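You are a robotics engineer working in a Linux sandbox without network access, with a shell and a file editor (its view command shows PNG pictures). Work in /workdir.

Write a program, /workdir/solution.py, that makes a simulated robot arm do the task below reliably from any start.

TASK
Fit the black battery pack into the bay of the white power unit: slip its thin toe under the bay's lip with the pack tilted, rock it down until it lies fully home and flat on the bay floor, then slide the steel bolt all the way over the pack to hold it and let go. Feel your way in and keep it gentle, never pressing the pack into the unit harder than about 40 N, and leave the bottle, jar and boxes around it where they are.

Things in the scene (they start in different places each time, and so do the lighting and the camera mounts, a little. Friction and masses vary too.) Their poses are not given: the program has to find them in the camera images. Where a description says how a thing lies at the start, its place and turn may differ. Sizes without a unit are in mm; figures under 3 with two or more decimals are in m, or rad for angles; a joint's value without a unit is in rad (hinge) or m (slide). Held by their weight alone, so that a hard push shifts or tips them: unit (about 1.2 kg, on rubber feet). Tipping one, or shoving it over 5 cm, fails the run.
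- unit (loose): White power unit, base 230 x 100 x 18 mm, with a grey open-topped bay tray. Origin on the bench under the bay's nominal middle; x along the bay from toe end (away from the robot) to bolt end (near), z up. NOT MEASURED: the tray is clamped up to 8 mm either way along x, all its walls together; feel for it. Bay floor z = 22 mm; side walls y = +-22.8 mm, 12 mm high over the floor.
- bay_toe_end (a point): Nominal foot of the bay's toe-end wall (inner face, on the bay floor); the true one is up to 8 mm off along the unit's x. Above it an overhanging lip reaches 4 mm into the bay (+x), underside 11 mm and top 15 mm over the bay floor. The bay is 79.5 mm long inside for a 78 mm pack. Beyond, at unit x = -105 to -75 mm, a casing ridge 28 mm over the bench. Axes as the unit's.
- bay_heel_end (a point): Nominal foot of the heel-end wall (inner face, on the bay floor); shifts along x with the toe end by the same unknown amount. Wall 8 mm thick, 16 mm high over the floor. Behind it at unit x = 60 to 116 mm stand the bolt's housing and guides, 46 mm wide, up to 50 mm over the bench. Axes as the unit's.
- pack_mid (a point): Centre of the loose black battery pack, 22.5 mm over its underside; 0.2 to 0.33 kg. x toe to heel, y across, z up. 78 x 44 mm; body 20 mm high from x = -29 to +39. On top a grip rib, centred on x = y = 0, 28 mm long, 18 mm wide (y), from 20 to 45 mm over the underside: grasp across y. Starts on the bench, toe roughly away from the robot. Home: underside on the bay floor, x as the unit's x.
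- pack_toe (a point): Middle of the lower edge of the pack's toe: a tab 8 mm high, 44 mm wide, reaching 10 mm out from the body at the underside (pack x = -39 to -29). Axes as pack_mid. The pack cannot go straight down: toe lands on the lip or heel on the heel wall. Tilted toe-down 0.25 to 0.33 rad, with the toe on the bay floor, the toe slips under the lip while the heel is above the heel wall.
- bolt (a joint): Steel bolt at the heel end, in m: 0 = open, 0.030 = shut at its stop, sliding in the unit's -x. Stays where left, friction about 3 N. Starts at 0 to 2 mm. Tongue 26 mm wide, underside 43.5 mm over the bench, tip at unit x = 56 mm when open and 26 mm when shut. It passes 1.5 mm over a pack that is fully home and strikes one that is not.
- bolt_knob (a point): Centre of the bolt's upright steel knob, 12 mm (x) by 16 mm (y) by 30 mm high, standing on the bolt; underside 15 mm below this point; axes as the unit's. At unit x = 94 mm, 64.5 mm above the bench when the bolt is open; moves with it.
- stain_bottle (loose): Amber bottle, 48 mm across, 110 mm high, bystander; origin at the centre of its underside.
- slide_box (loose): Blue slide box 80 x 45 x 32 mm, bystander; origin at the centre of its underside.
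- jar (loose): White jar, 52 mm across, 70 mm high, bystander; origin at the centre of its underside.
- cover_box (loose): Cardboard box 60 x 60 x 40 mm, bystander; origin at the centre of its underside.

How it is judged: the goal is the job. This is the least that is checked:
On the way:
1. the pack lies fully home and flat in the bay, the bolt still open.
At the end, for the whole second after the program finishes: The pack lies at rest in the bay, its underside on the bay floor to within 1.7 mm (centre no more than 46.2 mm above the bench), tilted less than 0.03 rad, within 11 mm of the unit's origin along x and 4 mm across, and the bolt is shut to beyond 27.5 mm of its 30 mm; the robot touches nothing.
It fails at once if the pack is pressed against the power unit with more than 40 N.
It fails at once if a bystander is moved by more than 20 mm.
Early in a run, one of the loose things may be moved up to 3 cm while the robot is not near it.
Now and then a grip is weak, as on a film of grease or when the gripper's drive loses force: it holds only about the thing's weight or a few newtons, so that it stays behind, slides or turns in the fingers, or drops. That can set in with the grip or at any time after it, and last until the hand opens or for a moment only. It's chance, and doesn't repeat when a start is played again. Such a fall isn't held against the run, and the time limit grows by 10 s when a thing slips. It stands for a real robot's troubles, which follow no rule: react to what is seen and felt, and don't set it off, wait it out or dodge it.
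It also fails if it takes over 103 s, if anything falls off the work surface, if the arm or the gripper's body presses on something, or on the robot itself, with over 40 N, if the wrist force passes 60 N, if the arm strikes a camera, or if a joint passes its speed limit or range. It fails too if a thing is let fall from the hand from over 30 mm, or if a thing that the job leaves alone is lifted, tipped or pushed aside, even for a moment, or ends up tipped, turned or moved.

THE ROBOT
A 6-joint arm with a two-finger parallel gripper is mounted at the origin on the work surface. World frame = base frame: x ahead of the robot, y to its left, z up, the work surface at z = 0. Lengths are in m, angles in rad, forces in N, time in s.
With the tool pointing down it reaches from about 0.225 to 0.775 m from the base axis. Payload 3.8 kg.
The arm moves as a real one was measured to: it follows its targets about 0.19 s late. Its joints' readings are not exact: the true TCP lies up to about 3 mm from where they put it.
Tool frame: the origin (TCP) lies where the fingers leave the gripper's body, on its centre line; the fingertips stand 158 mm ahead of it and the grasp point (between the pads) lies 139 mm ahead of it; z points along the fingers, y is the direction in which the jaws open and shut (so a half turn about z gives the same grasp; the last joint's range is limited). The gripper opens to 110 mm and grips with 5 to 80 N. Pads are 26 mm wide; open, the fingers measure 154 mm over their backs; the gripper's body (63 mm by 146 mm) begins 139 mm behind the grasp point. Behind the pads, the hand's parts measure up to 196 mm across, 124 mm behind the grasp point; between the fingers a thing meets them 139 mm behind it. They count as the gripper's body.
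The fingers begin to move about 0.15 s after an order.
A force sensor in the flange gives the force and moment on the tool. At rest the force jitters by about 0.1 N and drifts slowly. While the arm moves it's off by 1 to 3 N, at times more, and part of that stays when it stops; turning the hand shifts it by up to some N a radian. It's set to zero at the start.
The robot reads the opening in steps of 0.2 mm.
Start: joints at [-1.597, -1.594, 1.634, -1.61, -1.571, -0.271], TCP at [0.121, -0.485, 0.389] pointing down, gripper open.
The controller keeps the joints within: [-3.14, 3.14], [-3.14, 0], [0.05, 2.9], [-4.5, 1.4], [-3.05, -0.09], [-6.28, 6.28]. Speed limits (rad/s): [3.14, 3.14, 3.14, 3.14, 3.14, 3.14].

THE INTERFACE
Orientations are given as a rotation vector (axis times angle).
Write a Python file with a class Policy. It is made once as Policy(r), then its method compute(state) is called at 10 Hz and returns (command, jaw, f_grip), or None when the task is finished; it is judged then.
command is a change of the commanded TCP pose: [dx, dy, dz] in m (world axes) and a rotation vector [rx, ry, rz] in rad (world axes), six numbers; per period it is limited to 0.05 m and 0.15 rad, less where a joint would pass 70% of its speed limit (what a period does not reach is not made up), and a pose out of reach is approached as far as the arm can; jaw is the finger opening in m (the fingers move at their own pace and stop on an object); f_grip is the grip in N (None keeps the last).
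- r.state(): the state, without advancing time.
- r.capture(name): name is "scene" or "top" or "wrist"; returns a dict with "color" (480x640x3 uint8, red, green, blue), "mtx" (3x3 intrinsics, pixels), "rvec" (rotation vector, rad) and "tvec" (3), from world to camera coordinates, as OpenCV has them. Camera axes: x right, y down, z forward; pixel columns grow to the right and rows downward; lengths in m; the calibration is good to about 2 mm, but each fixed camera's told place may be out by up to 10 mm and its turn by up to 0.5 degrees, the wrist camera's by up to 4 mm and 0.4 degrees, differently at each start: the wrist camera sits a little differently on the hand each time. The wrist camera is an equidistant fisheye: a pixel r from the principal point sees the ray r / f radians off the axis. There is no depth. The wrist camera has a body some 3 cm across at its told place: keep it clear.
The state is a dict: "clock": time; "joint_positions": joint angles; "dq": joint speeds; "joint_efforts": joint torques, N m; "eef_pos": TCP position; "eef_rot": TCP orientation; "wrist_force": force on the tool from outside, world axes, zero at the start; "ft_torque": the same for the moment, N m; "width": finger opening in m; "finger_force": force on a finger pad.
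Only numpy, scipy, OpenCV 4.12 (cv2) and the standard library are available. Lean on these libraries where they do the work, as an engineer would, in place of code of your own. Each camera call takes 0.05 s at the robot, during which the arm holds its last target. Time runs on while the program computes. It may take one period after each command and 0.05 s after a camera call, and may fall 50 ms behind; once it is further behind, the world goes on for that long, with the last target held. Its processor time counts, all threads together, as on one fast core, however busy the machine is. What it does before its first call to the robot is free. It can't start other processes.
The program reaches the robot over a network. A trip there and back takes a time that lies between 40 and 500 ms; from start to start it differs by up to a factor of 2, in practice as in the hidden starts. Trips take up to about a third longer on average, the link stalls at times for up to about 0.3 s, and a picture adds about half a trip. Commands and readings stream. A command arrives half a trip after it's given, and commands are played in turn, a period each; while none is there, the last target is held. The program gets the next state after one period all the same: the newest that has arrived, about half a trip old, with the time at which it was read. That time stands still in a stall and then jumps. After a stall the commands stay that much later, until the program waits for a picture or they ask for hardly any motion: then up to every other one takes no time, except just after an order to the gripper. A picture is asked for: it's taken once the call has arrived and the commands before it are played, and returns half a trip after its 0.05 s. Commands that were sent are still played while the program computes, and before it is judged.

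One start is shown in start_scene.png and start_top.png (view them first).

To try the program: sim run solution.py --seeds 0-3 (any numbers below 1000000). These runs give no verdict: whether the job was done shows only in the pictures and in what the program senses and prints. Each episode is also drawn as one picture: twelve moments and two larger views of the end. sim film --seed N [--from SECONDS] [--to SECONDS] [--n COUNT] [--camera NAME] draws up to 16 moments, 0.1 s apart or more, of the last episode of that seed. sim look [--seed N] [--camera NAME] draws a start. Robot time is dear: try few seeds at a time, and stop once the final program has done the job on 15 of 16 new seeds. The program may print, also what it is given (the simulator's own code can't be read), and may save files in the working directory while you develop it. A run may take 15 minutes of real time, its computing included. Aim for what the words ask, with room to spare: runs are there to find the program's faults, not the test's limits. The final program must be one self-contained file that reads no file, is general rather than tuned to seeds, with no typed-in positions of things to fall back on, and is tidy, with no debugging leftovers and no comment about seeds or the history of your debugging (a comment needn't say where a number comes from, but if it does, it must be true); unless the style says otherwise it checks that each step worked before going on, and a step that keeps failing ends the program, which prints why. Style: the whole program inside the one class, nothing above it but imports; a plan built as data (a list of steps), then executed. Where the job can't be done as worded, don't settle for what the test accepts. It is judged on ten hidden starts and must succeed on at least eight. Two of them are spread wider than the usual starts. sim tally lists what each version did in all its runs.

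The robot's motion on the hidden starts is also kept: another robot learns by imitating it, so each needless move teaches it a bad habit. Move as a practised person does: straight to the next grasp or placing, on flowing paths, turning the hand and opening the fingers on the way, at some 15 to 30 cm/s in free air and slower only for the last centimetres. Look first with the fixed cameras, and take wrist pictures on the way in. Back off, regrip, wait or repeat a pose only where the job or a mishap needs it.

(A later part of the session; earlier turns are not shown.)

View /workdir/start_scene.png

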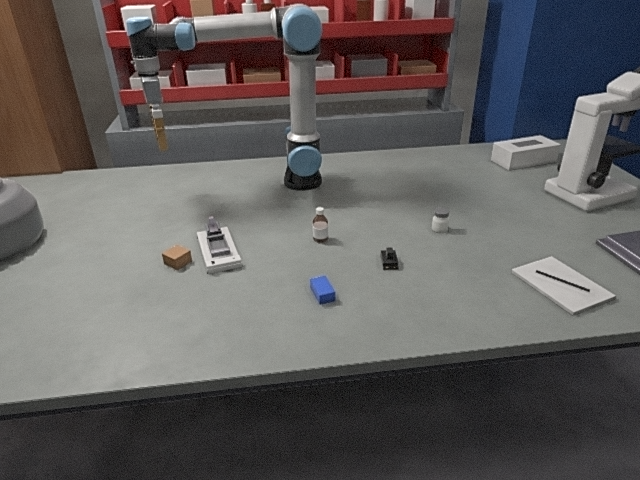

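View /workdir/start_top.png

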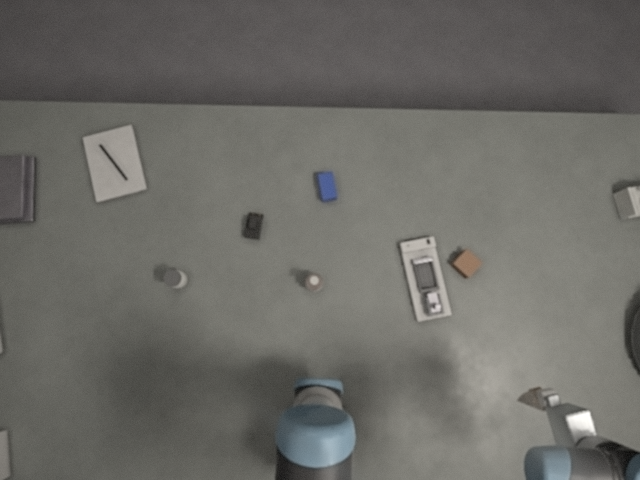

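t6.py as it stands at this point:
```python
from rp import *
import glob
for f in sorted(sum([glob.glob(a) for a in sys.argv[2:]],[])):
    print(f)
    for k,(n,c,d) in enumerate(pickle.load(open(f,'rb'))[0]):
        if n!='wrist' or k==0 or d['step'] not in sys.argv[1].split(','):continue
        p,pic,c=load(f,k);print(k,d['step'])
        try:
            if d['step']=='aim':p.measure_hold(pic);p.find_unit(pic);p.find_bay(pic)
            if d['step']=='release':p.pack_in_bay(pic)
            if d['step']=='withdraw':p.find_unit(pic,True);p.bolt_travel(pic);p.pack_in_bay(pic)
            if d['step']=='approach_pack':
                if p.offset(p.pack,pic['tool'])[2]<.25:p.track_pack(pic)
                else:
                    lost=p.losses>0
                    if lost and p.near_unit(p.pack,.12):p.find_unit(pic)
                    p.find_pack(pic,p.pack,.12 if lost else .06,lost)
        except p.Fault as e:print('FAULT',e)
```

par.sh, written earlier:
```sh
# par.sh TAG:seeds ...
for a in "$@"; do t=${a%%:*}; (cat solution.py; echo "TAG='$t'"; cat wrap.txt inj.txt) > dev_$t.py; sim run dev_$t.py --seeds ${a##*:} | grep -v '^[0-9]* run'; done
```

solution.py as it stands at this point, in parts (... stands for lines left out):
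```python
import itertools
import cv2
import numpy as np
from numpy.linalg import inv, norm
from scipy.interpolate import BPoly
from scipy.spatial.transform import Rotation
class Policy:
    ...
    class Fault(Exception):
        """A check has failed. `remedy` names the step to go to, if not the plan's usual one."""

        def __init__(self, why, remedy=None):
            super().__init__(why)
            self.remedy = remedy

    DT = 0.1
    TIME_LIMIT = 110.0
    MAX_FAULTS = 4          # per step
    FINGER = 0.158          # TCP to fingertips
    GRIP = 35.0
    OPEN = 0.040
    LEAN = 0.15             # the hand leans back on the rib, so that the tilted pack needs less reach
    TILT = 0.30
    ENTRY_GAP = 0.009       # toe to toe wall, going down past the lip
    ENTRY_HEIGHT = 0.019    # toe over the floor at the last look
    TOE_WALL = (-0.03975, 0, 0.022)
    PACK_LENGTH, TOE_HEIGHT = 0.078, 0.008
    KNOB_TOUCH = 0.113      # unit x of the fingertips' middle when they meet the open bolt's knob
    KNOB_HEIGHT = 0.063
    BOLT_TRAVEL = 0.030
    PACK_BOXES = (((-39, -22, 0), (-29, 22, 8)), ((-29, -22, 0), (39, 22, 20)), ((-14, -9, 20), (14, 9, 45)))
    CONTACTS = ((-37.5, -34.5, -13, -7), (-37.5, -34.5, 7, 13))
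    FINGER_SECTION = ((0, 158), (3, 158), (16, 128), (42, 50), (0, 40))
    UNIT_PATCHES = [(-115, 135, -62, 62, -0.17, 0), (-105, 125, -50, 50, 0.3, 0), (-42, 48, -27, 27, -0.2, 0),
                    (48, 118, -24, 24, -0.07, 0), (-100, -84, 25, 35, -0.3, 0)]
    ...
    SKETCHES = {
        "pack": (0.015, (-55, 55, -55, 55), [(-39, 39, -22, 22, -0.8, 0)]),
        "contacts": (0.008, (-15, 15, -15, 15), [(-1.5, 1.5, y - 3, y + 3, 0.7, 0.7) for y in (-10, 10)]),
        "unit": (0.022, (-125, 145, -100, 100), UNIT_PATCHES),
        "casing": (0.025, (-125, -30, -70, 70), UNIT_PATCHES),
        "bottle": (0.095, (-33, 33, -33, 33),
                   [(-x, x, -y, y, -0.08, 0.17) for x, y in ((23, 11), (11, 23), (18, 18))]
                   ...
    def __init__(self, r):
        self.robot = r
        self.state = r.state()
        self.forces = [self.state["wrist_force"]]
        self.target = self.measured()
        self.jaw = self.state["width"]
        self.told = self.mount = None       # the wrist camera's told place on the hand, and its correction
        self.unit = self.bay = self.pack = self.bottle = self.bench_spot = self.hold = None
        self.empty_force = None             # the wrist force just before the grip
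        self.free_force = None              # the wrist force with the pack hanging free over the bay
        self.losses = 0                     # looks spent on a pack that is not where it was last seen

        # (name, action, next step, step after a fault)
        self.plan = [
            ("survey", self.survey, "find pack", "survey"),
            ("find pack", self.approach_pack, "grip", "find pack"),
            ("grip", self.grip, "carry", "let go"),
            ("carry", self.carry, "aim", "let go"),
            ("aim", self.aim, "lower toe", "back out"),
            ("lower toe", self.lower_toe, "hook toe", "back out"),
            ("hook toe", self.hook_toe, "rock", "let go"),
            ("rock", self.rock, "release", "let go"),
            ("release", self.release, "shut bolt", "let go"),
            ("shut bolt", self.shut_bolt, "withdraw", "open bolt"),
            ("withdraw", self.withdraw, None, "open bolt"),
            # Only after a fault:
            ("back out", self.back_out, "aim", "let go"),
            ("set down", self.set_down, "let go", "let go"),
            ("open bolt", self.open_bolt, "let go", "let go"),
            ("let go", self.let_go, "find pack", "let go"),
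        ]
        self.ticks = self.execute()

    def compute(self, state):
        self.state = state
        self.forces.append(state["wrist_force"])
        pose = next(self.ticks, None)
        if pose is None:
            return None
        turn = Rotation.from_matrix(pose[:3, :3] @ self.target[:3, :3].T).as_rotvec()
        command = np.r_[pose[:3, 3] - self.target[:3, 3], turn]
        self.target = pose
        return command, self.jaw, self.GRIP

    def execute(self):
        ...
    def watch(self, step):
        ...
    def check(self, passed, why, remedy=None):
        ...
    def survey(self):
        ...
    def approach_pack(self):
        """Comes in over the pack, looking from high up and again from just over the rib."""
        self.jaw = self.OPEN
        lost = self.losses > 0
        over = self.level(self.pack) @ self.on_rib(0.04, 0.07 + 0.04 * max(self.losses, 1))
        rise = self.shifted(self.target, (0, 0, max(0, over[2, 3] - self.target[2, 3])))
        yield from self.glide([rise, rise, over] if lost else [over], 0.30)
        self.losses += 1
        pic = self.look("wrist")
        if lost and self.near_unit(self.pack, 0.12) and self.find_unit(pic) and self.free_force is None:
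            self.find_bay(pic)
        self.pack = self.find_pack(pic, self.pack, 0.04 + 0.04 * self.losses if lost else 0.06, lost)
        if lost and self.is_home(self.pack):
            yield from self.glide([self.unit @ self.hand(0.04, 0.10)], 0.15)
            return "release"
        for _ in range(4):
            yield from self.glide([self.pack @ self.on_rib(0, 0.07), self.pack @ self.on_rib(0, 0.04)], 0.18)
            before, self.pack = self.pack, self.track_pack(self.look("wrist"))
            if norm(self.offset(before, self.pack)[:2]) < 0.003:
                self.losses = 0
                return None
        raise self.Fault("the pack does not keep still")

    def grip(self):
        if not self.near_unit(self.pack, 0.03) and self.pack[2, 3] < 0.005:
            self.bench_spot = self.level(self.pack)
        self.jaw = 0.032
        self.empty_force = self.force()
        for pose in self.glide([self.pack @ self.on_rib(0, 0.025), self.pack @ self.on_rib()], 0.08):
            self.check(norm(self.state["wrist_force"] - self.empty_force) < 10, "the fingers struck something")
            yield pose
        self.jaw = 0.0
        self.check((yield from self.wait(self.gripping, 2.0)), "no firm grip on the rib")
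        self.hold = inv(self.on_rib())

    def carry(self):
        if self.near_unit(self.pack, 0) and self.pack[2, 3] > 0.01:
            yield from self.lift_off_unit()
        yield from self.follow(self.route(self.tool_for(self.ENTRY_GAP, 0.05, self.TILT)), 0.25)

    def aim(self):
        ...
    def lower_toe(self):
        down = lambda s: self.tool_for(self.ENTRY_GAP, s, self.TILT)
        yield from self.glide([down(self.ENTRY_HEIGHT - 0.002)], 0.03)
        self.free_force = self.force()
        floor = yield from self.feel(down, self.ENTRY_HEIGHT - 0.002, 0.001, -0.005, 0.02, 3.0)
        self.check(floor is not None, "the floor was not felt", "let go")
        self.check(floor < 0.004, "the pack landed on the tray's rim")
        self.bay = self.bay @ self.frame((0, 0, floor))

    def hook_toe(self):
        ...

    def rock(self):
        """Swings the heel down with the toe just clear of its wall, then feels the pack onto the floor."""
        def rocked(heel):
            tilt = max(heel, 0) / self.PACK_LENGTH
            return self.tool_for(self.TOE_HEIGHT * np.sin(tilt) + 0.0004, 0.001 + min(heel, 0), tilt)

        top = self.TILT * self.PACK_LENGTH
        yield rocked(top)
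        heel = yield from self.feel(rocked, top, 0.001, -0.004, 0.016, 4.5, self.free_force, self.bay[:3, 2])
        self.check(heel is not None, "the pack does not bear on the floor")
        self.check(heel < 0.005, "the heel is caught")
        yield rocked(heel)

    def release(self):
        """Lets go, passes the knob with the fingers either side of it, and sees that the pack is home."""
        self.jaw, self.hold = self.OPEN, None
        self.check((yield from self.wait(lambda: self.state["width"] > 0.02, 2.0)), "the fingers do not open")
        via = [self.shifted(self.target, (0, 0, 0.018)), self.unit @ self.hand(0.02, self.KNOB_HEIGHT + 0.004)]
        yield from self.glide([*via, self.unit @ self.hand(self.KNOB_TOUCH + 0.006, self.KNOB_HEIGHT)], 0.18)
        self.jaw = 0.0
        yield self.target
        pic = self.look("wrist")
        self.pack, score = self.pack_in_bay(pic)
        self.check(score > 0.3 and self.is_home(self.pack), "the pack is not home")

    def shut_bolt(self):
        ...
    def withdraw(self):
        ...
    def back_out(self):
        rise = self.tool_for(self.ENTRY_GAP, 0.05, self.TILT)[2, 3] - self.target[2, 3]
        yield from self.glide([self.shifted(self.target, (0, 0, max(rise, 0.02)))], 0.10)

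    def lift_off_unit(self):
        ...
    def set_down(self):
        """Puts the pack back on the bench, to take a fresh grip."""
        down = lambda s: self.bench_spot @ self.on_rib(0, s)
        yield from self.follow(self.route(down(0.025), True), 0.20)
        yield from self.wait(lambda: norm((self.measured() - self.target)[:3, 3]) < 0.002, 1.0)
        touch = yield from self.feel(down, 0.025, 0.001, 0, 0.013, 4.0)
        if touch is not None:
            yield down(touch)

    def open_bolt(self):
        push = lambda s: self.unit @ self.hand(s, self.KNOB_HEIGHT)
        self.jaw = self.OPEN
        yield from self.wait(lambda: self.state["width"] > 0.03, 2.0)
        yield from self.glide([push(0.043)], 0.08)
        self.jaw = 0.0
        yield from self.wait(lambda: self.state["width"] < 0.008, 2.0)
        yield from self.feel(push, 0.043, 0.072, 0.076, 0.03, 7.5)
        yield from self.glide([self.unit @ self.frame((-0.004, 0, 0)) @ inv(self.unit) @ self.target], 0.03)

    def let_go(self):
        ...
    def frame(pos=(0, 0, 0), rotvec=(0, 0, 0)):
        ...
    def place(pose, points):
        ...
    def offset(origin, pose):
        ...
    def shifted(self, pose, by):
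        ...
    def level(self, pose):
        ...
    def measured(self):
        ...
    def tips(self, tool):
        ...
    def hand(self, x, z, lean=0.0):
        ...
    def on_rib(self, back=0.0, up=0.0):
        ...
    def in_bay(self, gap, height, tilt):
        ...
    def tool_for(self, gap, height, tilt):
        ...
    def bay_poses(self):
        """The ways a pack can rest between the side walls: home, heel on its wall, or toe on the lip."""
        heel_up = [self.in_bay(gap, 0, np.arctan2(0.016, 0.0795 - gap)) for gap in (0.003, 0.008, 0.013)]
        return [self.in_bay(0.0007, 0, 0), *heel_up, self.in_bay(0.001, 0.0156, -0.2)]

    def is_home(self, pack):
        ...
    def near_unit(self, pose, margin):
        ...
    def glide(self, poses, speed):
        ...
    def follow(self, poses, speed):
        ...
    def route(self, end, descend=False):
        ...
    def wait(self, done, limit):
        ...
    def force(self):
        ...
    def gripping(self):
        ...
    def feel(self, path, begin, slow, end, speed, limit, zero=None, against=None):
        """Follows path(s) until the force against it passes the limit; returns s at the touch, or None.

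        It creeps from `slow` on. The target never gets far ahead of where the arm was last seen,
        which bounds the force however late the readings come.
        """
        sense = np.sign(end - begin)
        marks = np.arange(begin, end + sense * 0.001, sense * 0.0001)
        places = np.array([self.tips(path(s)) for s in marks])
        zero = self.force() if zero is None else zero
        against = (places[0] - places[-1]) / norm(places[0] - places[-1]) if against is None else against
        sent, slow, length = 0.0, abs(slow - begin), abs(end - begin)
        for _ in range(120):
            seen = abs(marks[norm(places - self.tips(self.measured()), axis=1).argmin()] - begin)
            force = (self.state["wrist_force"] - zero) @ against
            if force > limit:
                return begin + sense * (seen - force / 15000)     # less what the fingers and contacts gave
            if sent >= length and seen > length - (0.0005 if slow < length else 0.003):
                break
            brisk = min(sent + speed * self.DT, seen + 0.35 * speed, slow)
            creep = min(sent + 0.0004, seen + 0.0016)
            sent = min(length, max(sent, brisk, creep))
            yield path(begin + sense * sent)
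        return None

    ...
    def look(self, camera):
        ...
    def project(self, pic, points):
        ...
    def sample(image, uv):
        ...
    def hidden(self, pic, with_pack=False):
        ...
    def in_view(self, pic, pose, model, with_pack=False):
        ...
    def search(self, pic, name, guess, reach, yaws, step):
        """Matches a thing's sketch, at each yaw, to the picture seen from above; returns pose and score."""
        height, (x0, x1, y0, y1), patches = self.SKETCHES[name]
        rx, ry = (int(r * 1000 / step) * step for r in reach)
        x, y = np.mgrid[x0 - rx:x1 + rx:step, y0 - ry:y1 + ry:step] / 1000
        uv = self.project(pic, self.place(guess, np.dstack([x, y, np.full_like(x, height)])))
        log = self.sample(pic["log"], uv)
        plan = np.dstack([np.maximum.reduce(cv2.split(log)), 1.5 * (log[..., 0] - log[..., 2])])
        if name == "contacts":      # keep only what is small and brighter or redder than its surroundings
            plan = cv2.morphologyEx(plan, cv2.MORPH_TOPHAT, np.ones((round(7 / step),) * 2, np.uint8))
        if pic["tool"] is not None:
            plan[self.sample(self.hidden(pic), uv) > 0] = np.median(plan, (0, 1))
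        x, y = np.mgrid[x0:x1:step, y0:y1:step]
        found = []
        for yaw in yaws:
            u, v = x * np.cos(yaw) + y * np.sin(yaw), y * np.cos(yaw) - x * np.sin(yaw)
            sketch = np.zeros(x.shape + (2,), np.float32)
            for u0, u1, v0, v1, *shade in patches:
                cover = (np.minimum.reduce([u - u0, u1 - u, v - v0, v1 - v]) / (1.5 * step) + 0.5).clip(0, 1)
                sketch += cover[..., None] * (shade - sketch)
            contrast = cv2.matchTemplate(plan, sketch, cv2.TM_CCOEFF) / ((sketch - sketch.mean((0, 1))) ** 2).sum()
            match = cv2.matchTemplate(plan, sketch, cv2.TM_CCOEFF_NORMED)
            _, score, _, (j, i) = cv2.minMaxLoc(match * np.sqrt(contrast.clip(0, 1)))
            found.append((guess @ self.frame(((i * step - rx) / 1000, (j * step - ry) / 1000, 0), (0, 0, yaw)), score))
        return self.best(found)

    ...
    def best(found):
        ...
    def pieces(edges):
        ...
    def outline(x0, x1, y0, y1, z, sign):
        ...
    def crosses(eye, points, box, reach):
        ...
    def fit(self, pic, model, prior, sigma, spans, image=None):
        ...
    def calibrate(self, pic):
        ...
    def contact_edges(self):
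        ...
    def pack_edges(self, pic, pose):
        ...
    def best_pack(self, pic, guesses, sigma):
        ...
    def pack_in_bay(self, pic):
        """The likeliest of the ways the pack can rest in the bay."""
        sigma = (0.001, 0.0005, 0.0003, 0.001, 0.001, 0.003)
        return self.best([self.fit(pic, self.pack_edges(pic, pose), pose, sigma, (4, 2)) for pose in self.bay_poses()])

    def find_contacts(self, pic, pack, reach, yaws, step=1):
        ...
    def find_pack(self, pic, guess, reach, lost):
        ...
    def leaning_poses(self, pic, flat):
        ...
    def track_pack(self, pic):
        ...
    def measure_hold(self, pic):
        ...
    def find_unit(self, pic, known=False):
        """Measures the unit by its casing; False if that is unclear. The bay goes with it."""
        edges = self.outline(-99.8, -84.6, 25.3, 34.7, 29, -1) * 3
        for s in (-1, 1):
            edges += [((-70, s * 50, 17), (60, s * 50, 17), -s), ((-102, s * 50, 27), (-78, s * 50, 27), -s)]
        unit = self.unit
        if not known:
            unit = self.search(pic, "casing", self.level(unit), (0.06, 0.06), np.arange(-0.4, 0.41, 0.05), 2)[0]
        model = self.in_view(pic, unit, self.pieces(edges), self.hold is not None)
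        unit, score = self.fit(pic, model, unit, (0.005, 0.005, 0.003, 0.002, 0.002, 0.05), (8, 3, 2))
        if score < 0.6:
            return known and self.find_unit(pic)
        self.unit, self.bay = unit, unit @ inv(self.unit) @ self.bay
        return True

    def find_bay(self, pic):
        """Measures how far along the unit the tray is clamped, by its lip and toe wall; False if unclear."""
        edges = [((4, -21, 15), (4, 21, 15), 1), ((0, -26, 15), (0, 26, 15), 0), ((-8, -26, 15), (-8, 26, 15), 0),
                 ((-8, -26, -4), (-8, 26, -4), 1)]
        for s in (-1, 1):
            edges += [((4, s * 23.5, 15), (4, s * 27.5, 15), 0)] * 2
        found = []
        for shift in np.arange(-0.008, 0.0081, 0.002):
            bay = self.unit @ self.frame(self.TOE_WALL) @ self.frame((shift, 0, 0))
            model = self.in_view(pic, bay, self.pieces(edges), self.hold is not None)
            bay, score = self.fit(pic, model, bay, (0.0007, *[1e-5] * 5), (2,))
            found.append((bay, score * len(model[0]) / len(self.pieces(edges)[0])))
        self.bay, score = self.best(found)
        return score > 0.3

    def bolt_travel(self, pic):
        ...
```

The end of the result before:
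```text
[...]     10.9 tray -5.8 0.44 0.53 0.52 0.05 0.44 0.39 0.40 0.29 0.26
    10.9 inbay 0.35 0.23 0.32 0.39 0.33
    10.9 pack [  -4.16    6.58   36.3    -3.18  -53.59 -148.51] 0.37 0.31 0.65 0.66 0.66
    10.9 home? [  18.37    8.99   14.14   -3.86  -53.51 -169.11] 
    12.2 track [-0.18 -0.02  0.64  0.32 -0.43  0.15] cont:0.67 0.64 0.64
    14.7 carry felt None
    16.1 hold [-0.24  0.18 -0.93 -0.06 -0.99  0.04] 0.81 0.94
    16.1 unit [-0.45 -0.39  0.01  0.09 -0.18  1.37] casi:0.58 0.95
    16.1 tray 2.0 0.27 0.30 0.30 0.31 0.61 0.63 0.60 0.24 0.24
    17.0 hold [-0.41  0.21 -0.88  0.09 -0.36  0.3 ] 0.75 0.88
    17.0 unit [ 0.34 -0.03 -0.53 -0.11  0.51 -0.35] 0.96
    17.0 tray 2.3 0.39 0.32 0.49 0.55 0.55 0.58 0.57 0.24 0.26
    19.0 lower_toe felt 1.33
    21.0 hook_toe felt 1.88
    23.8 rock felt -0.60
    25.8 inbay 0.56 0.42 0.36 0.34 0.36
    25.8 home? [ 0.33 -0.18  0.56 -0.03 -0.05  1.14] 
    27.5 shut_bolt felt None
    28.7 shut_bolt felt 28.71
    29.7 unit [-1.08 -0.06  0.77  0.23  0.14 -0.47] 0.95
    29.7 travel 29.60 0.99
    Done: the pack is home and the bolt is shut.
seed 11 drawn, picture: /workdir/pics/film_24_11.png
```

```bash
cd /workdir; cat > pk.py <<'E'
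import sys,pickle,numpy as np,glob
for f in sorted(sum([glob.glob(a) for a in sys.argv[1:]],[])):
    pics,log,notes=pickle.load(open(f,'rb'));U=pics[-1][2]['unit'][:3,:3]
    F=np.array([l[0]['wrist_force'] for l in log])@U;T=[l[0]['clock'] for l in log]
    S=[(k,n) for k,n in notes if n.isidentifier()]+[(len(log),'')];out=[];z=F[0]
    for (a,n),(b,_) in zip(S,S[1:]):
        if n in('grip','lower_toe'):z=np.median(F[max(a-3,0):a+2],0)
        if b>a and n not in('approach_pack','aim','survey'):
            d=F[a:b]-z;m=d[abs(d).argmax(0),[0,1,2]];out.append('%s %.1fs(%.0f %.1f %.0f)'%(n[:5],T[b-1]-T[a],*m))
    print(f[2:13],' '.join(out))
E
python3 pk.py 'd/j*' 'd/iC*' 'd/c_*'
```

```text
c_21048092. grip 1.0s(1 0.5 4) carry 2.3s(2 -2.3 7) lower 1.9s(2 -0.7 6) hook_ 1.7s(3 -0.7 9) rock 2.7s(5 -1.2 10) relea 1.5s(7 -1.9 14) let_g 0.3s(0 -0.5 2) grip 1.0s(6 -1.2 8) carry 1.0s(7 -1.5 -13) set_d 3.7s(6 2.8 24) let_g 0.3s(8 3.6 30) grip 1.0s(2 0.8 6) carry 2.3s(3 -2.8 7) lower 1.9s(1 -0.8 5) hook_ 1.8s(4 -0.8 9) rock 2.9s(8 -1.8 13) relea 1.5s(9 -2.2 16) shut_ 2.4s(7 -1.0 6) withd 0.7s(8 -1.1 6)
c_21048396. grip 1.1s(3 0.8 9) carry 1.9s(3 -1.4 11) lower 2.3s(1 0.7 4) hook_ 1.6s(3 0.4 8) rock 2.9s(4 -1.3 10) relea 1.6s(4 -2.0 14) shut_ 2.8s(8 0.7 6) withd 0.7s(7 1.2 6)
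c_21048425. grip 1.1s(3 0.4 7) carry 1.6s(3 2.0 8) lower 2.2s(1 -0.4 4) hook_ 2.0s(3 -0.6 9) rock 3.0s(4 -1.9 14) relea 1.6s(4 -1.9 18) shut_ 2.9s(6 0.9 6) withd 0.7s(8 0.6 7)
iC_21245001 grip 1.1s(2 -1.1 7) carry 2.8s(-4 -2.8 9) lower 2.4s(1 -0.9 4) hook_ 2.7s(3 -0.6 8) rock 0.1s(6 0.2 5) let_g 0.4s(6 -0.2 6) relea 1.0s(-1 -1.5 4) shut_ 3.3s(7 0.6 6) withd 0.7s(8 0.6 6)
jA_21324460 grip 1.1s(3 0.9 7) carry 2.4s(3 1.7 10) let_g 0.4s(-2 3.2 1) grip 1.2s(3 -0.8 8) carry 1.6s(3 2.6 10) lower 2.2s(1 -0.8 4) hook_ 1.9s(4 -1.2 9) rock 3.1s(6 -2.2 11) relea 1.6s(9 -4.3 17) shut_ 3.1s(8 0.5 5) withd 0.7s(10 0.7 6)
jB_21361005 grip 1.0s(2 0.4 7) carry 2.1s(3 -1.3 12) set_d 0.4s(-2 1.1 -1) let_g 0.3s(-2 -1.6 1) grip 0.9s(1 -0.7 3) carry 2.4s(1 1.3 5) lower 2.1s(1 0.5 3) hook_ 1.8s(4 0.4 8) rock 3.0s(5 -1.0 12) relea 1.6s(5 -1.4 15) shut_ 2.9s(7 0.9 6) withd 0.7s(10 -0.5 7)
jB_21361022 grip 1.0s(3 -0.8 7) carry 2.1s(3 2.0 9) set_d 0.4s(1 -1.2 1) let_g 0.3s(0 0.9 1) grip 1.0s(1 -0.8 4) carry 2.4s(3 -1.0 6) lower 2.2s(1 0.5 3) hook_ 1.8s(3 -0.6 7) rock 2.5s(5 1.7 8) relea 1.6s(-1 1.7 10) shut_ 2.8s(6 0.8 4) withd 0.7s(8 1.1 5)
jE_21402761 grip 1.1s(2 -1.0 6) carry 2.6s(3 -1.8 10) back_ 0.5s(1 -0.4 -3) lower 0.8s(4 1.2 21) back_ 0.6s(10 3.6 48) set_d 4.5s(-2 -1.2 7) let_g 0.3s(-3 -0.6 9) grip 1.0s(2 -1.1 7) carry 2.9s(3 -1.8 9) lower 1.8s(2 0.4 6) hook_ 1.6s(3 0.8 9) rock 2.8s(5 1.9 12) relea 1.5s(9 2.7 18) shut_ 2.7s(7 0.8 5) withd 0.7s(9 0.7 6)
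jF_21455848 grip 1.0s(2 -1.6 9) carry 2.2s(3 1.5 12) let_g 0.3s(-2 -2.8 11) grip 1.0s(2 0.5 5) carry 2.4s(4 -0.7 10) lower 1.9s(1 -0.7 3) hook_ 1.9s(4 -0.7 8) rock 2.8s(8 1.8 15) relea 1.5s(11 2.5 20) shut_ 2.8s(8 0.7 6) withd 0.7s(10 -0.9 7)
```

```bash
cd /workdir; python3 - <<'E'
s=open('solution.py').read()
def rep(a,b):
    global s
    assert s.count(a)==1,(a,s.count(a))
    s=s.replace(a,b)
rep("0.001, -0.005, 0.02, 3.0)","0.001, -0.005, 0.011, 3.0)")
rep("seen + 0.0016","seen + 0.0014")
rep('''        found = []
        for shift in''','''        whole, found = self.pieces(edges), []
        for shift in''')
rep('''self.pieces(edges), self.hold is not None)
            bay, score''','''whole, self.hold is not None)
            bay, score''')
rep('''            found.append((bay, score * len(model[0]) / len(self.pieces(edges)[0])))
        self.bay, score = self.best(found)
        return score > 0.3''','''            seen = len(model[0]) / len(whole[0])
            found.append((bay, score * seen + 0.35 * (1 - seen)))     # hidden edges count neither way
        self.bay, score = self.best(found)
        return score > 0.38''')
rep("self.route(self.tool_for(self.ENTRY_GAP, 0.05, self.TILT))","self.route(self.tool_for(*self.HOVER, self.TILT))")
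rep("rise = self.tool_for(self.ENTRY_GAP, 0.05, self.TILT)[2, 3]","rise = self.tool_for(*self.HOVER, self.TILT)[2, 3]")
rep("    ENTRY_GAP = ","    HOVER = (0.018, 0.05)   # toe from toe wall and floor at the first look, which leaves the lip in sight\n    ENTRY_GAP = ")
rep("    GRIP = 35.0\n","    GRIP, LIGHT_GRIP = 35.0, 12.0\n")
rep("return command, self.jaw, self.GRIP","return command, self.jaw, self.squeeze")
rep('''        self.jaw = self.state["width"]
''','''        self.jaw, self.squeeze = self.state["width"], self.GRIP
''')
rep('''        self.jaw = 0.0
        self.check((yield from self.wait(self.gripping''','''        self.jaw, self.squeeze = 0.0, self.GRIP
        self.check((yield from self.wait(self.gripping''')
rep('''to take a fresh grip."""''','''to take a fresh grip. It may hang lower than it should."""''')
rep("down(0.025), True","down(0.035), True")
rep('''        touch = yield from self.feel(down, 0.025, 0.001, 0, 0.013, 4.0)''','''        self.squeeze = self.LIGHT_GRIP
        touch = yield from self.feel(down, 0.035, 0.001, 0, 0.012, 4.0)''')
rep('''        top = self.TILT * self.PACK_LENGTH
        yield rocked(top)
        heel = yield from self.feel(rocked, top, 0.001''','''        for heel in self.TILT * self.PACK_LENGTH - np.array([0, 0.0005, 0.0015, 0.003, 0.0045]):
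            yield rocked(heel)      # the toe comes off its wall while the heel is still well above its own
        heel = yield from self.feel(rocked, heel, 0.001''')
rep("for gap in (0.003, 0.008, 0.013)]","for gap in (0.005, 0.009, 0.013)]")
rep('''        return self.best([self.fit(pic, self.pack_edges(pic, pose), pose, sigma, (4, 2)) for pose in self.bay_poses()])''','''        (home, score), *others = [self.fit(pic, self.pack_edges(pic, p), p, sigma, (4, 2)) for p in self.bay_poses()]
        return self.best([(home, score + 0.04), *others])''')
rep('''can rest in the bay."""''','''can rest in the bay; a close call goes to home."""''')
rep("self.unit @ self.hand(0.04, 0.10)], 0.15)","self.unit @ self.hand(self.KNOB_TOUCH, 0.11)], 0.15)")
rep('''        via = [self.shifted(self.target, (0, 0, 0.018)), self.unit @ self.hand(0.02, self.KNOB_HEIGHT + 0.004)]
''','''        via = []
        if self.tips(self.target)[2] < self.KNOB_HEIGHT:
            via = [self.shifted(self.target, (0, 0, 0.018)), self.unit @ self.hand(0.02, self.KNOB_HEIGHT + 0.004)]
''')
rep('''        self.jaw = self.OPEN
        yield from self.wait(lambda: self.state["width"] > 0.03, 2.0)
        yield from self.glide([push(0.043)], 0.08)''','''        yield from self.glide([self.shifted(self.target, 0.012 * self.unit[:3, 0])], 0.05)
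        self.jaw = self.OPEN
        yield from self.wait(lambda: self.state["width"] > 0.03, 2.0)
        yield from self.glide([push(0.043)], 0.08)''')
rep("self.unit @ self.frame((-0.004, 0, 0)) @ inv(self.unit) @ self.target], 0.03)","self.shifted(self.target, -0.005 * self.unit[:3, 0])], 0.05)")
rep('''    def open_bolt(self):
''','''    def open_bolt(self):
        """Passes the knob and pushes it back from the pack's side."""
''')
rep("TIME_LIMIT = 110.0","TIME_LIMIT = 100.0")
open('solution.py','w').write(s)
E
cat >> inj.txt <<'E'
_R=Policy
class Policy(_R):
    once=False
    def hook_toe(s):
        if TAG[1]=='G' and not s.once: s.once=True;s.check(False,'injected')
        yield from super().hook_toe()
    def bolt_travel(s,pic):
        o=super().bolt_travel(pic)
        if TAG[1]=='H' and not s.once: s.once=True;return 0
        return o
    def measure_hold(s,pic):
        o=super().measure_hold(pic)
        if TAG[1]=='H' and not hasattr(s,'o2'): s.o2=1;return False
        return o
E
python3 t6.py aim 'd/j*' 'd/c_*' 'd/iC*'| grep -E 'tray|pkl' | cut -c1-20 | tr '\n' ' ' | sed 's/d\//\nd\//g'; python3 t6.py release 'd/j*' 'd/c_*' 'd/iC*' | grep inbay; bash par.sh kG:12,13 kH:14 | cut -c1-150
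```

```text

d/c_21048092.pkl 10.1 tray 6.2 0.21 0 11.2 tray 6.1 0.22 0 25.3 tray 6.3 0.31 0 26.2 tray 6.1 0.28 0 36.9 tray 6.0 0.33 0 37.8 tray 6.1 0.28 0 
d/c_21048396.pkl 9.8 tray -7.7 0.72 0 10.8 tray -7.6 0.59  
d/c_21048425.pkl 9.6 tray -6.4 0.69 0 10.7 tray -6.4 0.68  11.5 tray -6.2 0.55  
d/iC_21245001.pkl 9.2 tray -0.2 0.24 0 10.2 tray -0.5 0.31  
d/jA_21324460.pkl 16.4 tray 7.7 0.34 0 17.4 tray 7.8 0.41 0 
d/jB_21361005.pkl 8.8 tray -0.9 0.24 0 17.5 tray -0.7 0.24  18.4 tray -0.9 0.30  
d/jB_21361022.pkl 8.8 tray -6.0 0.61 0 16.4 tray -6.0 0.50  17.4 tray -6.0 0.12  
d/jE_21402761.pkl 9.3 tray 7.7 0.38 0. 10.2 tray 6.9 0.27 0 10.8 tray 6.9 0.37 0 11.1 tray 7.3 0.27 0 11.7 tray 7.3 0.26 0 12.8 tray 7.2 0.46 0 13.9 tray 7.3 0.34 0 15.7 tray 7.6 0.35 0 27.6 tray 7.4 0.40 0 28.6 tray 7.5 0.27 0 
d/jF_21455848.pkl 8.2 tray 1.9 0.20 0. 9.2 tray 2.5 0.14 0. 16.1 tray 2.0 0.27 0 17.0 tray 2.3 0.39 0 19.6 inbay 0.61 0.41 0.37 0.38 0.44
46.6 inbay 0.60 0.46 0.37 0.38 0.42
19.8 inbay 0.65 0.51 0.29 0.28 0.41
21.0 inbay 0.70 0.50 0.39 0.33 0.31
20.1 inbay 0.62 0.40 0.36 0.34 0.42
26.9 inbay 0.62 0.59 0.34 0.34 0.40
27.6 inbay 0.51 0.50 0.33 0.34 0.41
26.2 inbay 0.62 0.55 0.45 0.28 0.40
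37.0 inbay 0.59 0.43 0.35 0.33 0.45
25.8 inbay 0.56 0.41 0.35 0.34 0.36
seed 12: ran (61.03 s, 0.99 s of it while the program computed)
  peaks (forces smoothed over 0.04 s; joint_speed as a share of its limit): {'wrist_N': 23.11, 'joint_speed': 0.33}
  printed:
    /workdir/d/kG_21586148.pkl
    4.5 pack [-19.83 -13.21   1.78  -2.2   -0.95  71.82] pack:0.78 cont:0.58 cont:0.12 0.82 0.83
    5.8 track [ 0.21  0.03  0.64 -0.48 -0.02  6.74] cont:0.76 0.80 0.81
    9.9 hold [-0.06  0.27 -1.06 -0.02 -1.48 -0.07] 0.74 0.88
    9.9 unit [-0.98  7.63  1.66 -0.04 -0.34  8.74] casi:0.77 0.98
    9.9 tray 5.6 0.48 0.49 0.48 0.23 0.40 0.42 0.86 0.88 0.38
    10.8 hold [-0.16  0.23 -0.82 -0.02 -0.54 -0.95] 0.70 0.86
    10.8 unit [ 0.09  0.05 -0.02 -0.04 -0.56  1.01] 0.97
    10.8 tray 5.5 0.44 0.45 0.45 0.27 0.37 0.37 0.90 0.90 0.35
    13.7 lower_toe felt 0.19
    13.7   shares 
    13.7 s, hook toe: injected
    15.4 unit [ 0.47 -0.36 -0.17  0.43  0.23  0.5 ] casi:0.65 0.95
    15.4 inbay 0.34 0.59 0.56 0.39 0.57
    15.4 pack [ -1.23   0.13  36.43  11.88 -52.95  -2.9 ] 0.51 0.38 0.72 0.61 0.60
    15.4 home? [  5.     0.4   12.74  11.53 -52.28  -3.28] 
    16.7 track [-1.19  0.02 -0.21 -2.22 -0.22 -2.66] cont:0.65 0.75 0.75
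    19.2 carry felt None
    20.5 hold [-0.28  0.12 -1.25 -0.45 -2.66  1.6 ] 0.66 0.82
    20.5 unit [-0.42  0.27  0.07 -0.17  0.15 -0.02] casi:0.72 0.98
    20.5 tray 5.5 0.44 0.44 0.42 0.19 0.39 0.40 0.88 0.88 0.35
    21.4 hold [-0.34 -0.16 -2.37 -0.15 -2.17  1.42] 0.68 0.83
    21.4 unit [-0.13 -0.05  0.04 -0.05 -0.5  -0.86] 0.97
    21.4 tray 5.6 0.45 0.45 0.45 0.24 0.38 0.37 0.86 0.86 0.33
    22.9 lower_toe felt 8.32
    22.9   shares 
    22.9 s, lower toe: the pack landed on the tray's rim
    23.8 hold [-0.9   0.17 -3.34 -0.62 -4.22  1.96] 0.65 0.89
    23.8 unit [0.04 0.14 0.05 0.07 0.47 0.36] casi:0.75 0.97
    23.8 tray 5.7 0.50 0.50 0.50 0.23 0.38 0.38 0.83 0.90 0.82
    24.7 hold [-0.97  0.02 -2.8  -0.41 -0.96  2.43] 0.65 0.85
    24.7 unit [-0.05 -0.08 -0.13  0.14 -0.55  0.12] 0.98
    24.7 tray 5.7 0.49 0.48 0.47 0.28 0.40 0.40 0.87 0.88 0.42
    26.3 lower_toe felt 7.02
    26.3   shares 
    26.3 s, lower toe: the pack landed on the tray's rim
    27.2 hold [-1.21  0.18 -3.56 -0.86 -0.96  3.28] 0.67 0.89
    27.2 unit [ 0.17  0.01  0.12 -0.    0.64  0.55] casi:0.76 0.97
    27.2 tray 5.6 0.51 0.51 0.51 0.25 0.36 0.38 0.89 0.89 0.44
    28.1 hold [-1.34  0.05 -3.75 -0.68 -0.97  3.05] 0.65 0.85
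    28.1 unit [-0.03 -0.02 -0.12  0.19 -0.6  -0.33] 0.98
    28.1 tray 5.5 0.40 0.41 0.39 0.25 0.39 0.39 0.85 0.85 0.30
    30.2 lower_toe felt 5.56
    30.2   shares 
    30.2 s, lower toe: the pack landed on the tray's rim
    31.2 hold [-1.72  0.29 -4.24 -1.17 -1.14  4.29] 0.62 0.87
    31.2   shares 
    31.2 s, aim: the pack is slipping in the fingers
    38.0 set_down felt 10.10
    40.0 pack [-3.11 -0.17  0.72  0.3   0.24 -2.4 ] pack:0.84 cont:0.61 cont:0.11 0.85 0.86
    40.0 home? [ -14.05 -527.35  -22.51   -0.41    1.12 -429.53] 
    41.2 track [ 0.3   0.08  1.61 -2.5   0.07  3.86] cont:0.75 0.79 0.81
    45.4 hold [-0.2   0.49  0.   -0.22 -1.43 -0.52] 0.72 0.84
    45.4 unit [-0.11  0.05  0.19 -0.46  0.56 -0.29] casi:0.74 0.98
    45.4 tray 5.6 0.49 0.49 0.50 0.24 0.40 0.38 0.91 0.92 0.37
    46.3 hold [-0.28  0.2  -0.03 -0.07 -0.85 -1.72] 0.71 0.84
    46.3 unit [ 0.04 -0.11 -0.13 -0.21 -0.38 -0.41] 0.97
    46.3 tray 5.5 0.45 0.45 0.46 0.23 0.37 0.36 0.90 0.89 0.33
    49.1 lower_toe felt 0.94
    51.4 hook_toe felt 2.07
    54.2 rock felt -0.47
    56.2 inbay 0.47 0.48 0.31 0.38 0.40
    56.2 home? [ 0.35 -0.29  0.6   0.26  0.16  3.73] 
    57.8 shut_bolt felt None
    58.8 shut_bolt felt 28.48
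    59.7 unit [ 0.51 -0.38 -0.52  0.07 -0.36 -0.45] 0.99
    59.7 travel 30.54 0.99
    Done: the pack is home and the bolt is shut.
seed 13: ran (36.82 s, 0.62 s of it while the program computed)
  peaks (forces smoothed over 0.04 s; joint_speed as a share of its limit): {'wrist_N': 12.82, 'joint_speed': 0.3}
  printed:
    /workdir/d/kG_21586135.pkl
    4.4 pack [ 6.24 10.68  1.69  0.45  0.1  16.71] pack:0.75 cont:0.60 cont:0.09 0.82 0.82
    5.6 track [ 0.03 -0.42  0.37 -4.02  0.2  -3.54] cont:0.73 0.73 0.75
    9.8 hold [ 0.17 -0.13 -1.45  0.21  0.93  1.41] 0.77 0.93
    9.8 unit [-6.12 29.46  2.28 -1.18  0.26 55.69] casi:0.76 0.89
    9.8 tray 7.7 0.24 0.14 0.18 0.19 0.19 0.27 0.29 0.68 0.74
    10.9 hold [ 0.07 -0.16 -0.98  0.22  4.76  2.13] 0.69 0.93
    10.9 unit [ 0.05 -0.04 -0.4  -0.92  0.12  2.04] 0.95
    10.9 tray 7.8 0.16 0.23 0.08 0.17 0.19 0.22 0.22 0.58 0.63
    14.0 lower_toe felt 0.04
    14.0   shares 
    14.0 s, hook toe: injected
    15.9 unit [ 0.73 -0.25  0.19  1.67 -0.83  0.67] casi:0.69 0.95
    15.9 inbay 0.50 0.67 0.66 0.42 0.45
    15.9 pack [  -2.1    -0.14   32.25   -0.28 -212.06    0.45] 0.45 0.34 0.68 0.62 0.62
    15.9 home? [   3.83    0.13    8.14    0.14 -211.65    0.4 ] 
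    17.2 track [ 1.12  0.25  3.11  0.47 -1.19  0.55] cont:0.30 0.55 0.61
    20.2 carry felt None
    21.3 hold [-1.98 -0.14 -1.19  0.02  4.57  0.65] 0.71 0.88
    21.3 unit [-0.81  0.3  -0.13 -0.27  0.3  -0.42] casi:0.77 0.95
    21.3 tray 7.7 0.34 0.33 0.29 0.28 0.16 0.38 0.37 0.69 0.70
    22.3 hold [-1.98 -0.34 -1.65  0.41  8.16 -0.07] 0.62 0.90
    22.3 unit [-0.01 -0.09 -0.05 -0.88  0.32  0.22] 0.94
    22.3 tray 7.8 0.36 0.26 0.28 0.29 0.31 0.35 0.39 0.73 0.76
    25.1 lower_toe felt 1.15
    27.1 hook_toe felt 1.99
    29.8 rock felt 0.99
    31.8 inbay 0.55 0.44 0.39 0.30 0.37
    31.8 home? [ 0.68 -0.53  0.34 -0.12  0.08 -3.4 ] 
    33.5 shut_bolt felt None
    34.5 shut_bolt felt 28.15
    35.5 unit [-0.15 -0.44 -0.89 -0.29  0.07  0.29] 0.97
    35.5 travel 29.84 1.00
    Done: the pack is home and the bolt is shut.
seed 12 drawn, picture: /workdir/pics/film_26_12.png
seed 13 drawn, picture: /workdir/pics/film_26_13.png
seed 14: ran (62.17 s, 0.93 s of it while the program computed)
  peaks (forces smoothed over 0.04 s; joint_speed as a share of its limit): {'wrist_N': 22.62, 'joint_speed': 0.27}
  printed:
    /workdir/d/kH_21653374.pkl
    4.6 pack [ -4.53  13.46   0.53  -1.58  -1.21 122.26] pack:0.75 cont:0.58 cont:0.05 0.75 0.77
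    5.8 track [ 0.05 -0.06 -1.29 -0.08 -0.17  1.85] cont:0.69 0.70 0.71
    7.6   shares 
    7.6 s, carry: the pack slipped out of the fingers
    9.4 pack [ 0.05  4.65 -0.68 -1.58 -1.45  2.51] pack:0.77 cont:0.56 cont:0.04 0.82 0.82
    9.4 home? [-123.43 -474.96  -22.68   -1.25   -1.76  426.  ] 
    10.6 track [-0.07  0.27  0.64 -3.64 -0.99 -1.11] cont:0.67 0.75 0.76
    14.9 hold [-1.06 -0.24 -1.72  0.08 -1.34  0.64] 0.79 0.98
    14.9   shares 
    14.9 s, aim: the pack is slipping in the fingers
    22.2 set_down felt 4.21
    24.1 pack [ 0.56 -0.03 -1.9  -0.73 -2.17  4.62] pack:0.78 cont:0.54 cont:0.06 0.75 0.77
    24.1 home? [-124.11 -475.25  -23.9    -0.25   -2.29  430.21] 
    25.3 track [-0.21  0.24  1.2  -1.47 -1.02 -5.5 ] cont:0.65 0.72 0.75
    29.8 hold [-0.3  -0.24 -0.26  0.1   0.73  1.34] 0.80 0.93
    29.8 unit [13.44 -1.49 -0.47  0.05 -0.41 19.26] casi:0.58 0.97
    29.8 tray 1.1 0.24 0.20 0.29 0.27 0.73 0.73 0.30 0.37 0.23
    30.8 hold [-0.24 -0.32 -0.19  0.32  2.54  1.25] 0.68 0.96
    30.8 unit [-0.12 -0.02 -0.19 -0.36 -0.05 -0.98] 0.97
    30.8 tray 1.4 0.26 0.23 0.36 0.36 0.76 0.76 0.29 0.29 0.50
    33.7 lower_toe felt 0.44
    36.2 hook_toe felt 1.59
    39.3 rock felt -0.33
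    41.4 inbay 0.49 0.47 0.31 0.33 0.44
    41.4 home? [ 0.52 -0.63  0.48  0.04 -0.23 -0.19] 
    43.1 shut_bolt felt None
    44.9 shut_bolt felt 29.92
    45.9 unit [-0.13 -0.92 -0.35 -0.32 -0.44  1.32] 0.95
    45.9 travel 30.74 1.00
    45.9   shares 
    45.9 s, withdraw: the bolt is not shut
    51.9 open_bolt felt None
    53.9 unit [-0.46  0.15  0.15  0.7   0.16  0.29] casi:0.41 0.93
    53.9 inbay 0.52 0.45 0.46 0.36 0.46
    53.9 pack [-0.54  0.   21.93  0.25 -0.82  0.28] 
    53.9 home? [ 0.58  0.15  0.36  0.18 -0.08 -1.52] 
    56.4 inbay 0.50 0.37 0.32 0.30 0.40
    56.4 home? [ 0.98  0.11  0.23 -0.04 -0.28 -0.52] 
    58.1 shut_bolt felt None
    59.7 shut_bolt felt 29.51
    60.8 unit [ 0.46 -0.14 -0.15 -0.41 -0.26 -1.12] 0.96
    60.8 travel 30.72 0.99
    Done: the pack is home and the bolt is shut.
seed 14 drawn, picture: /workdir/pics/film_27_14.png
```

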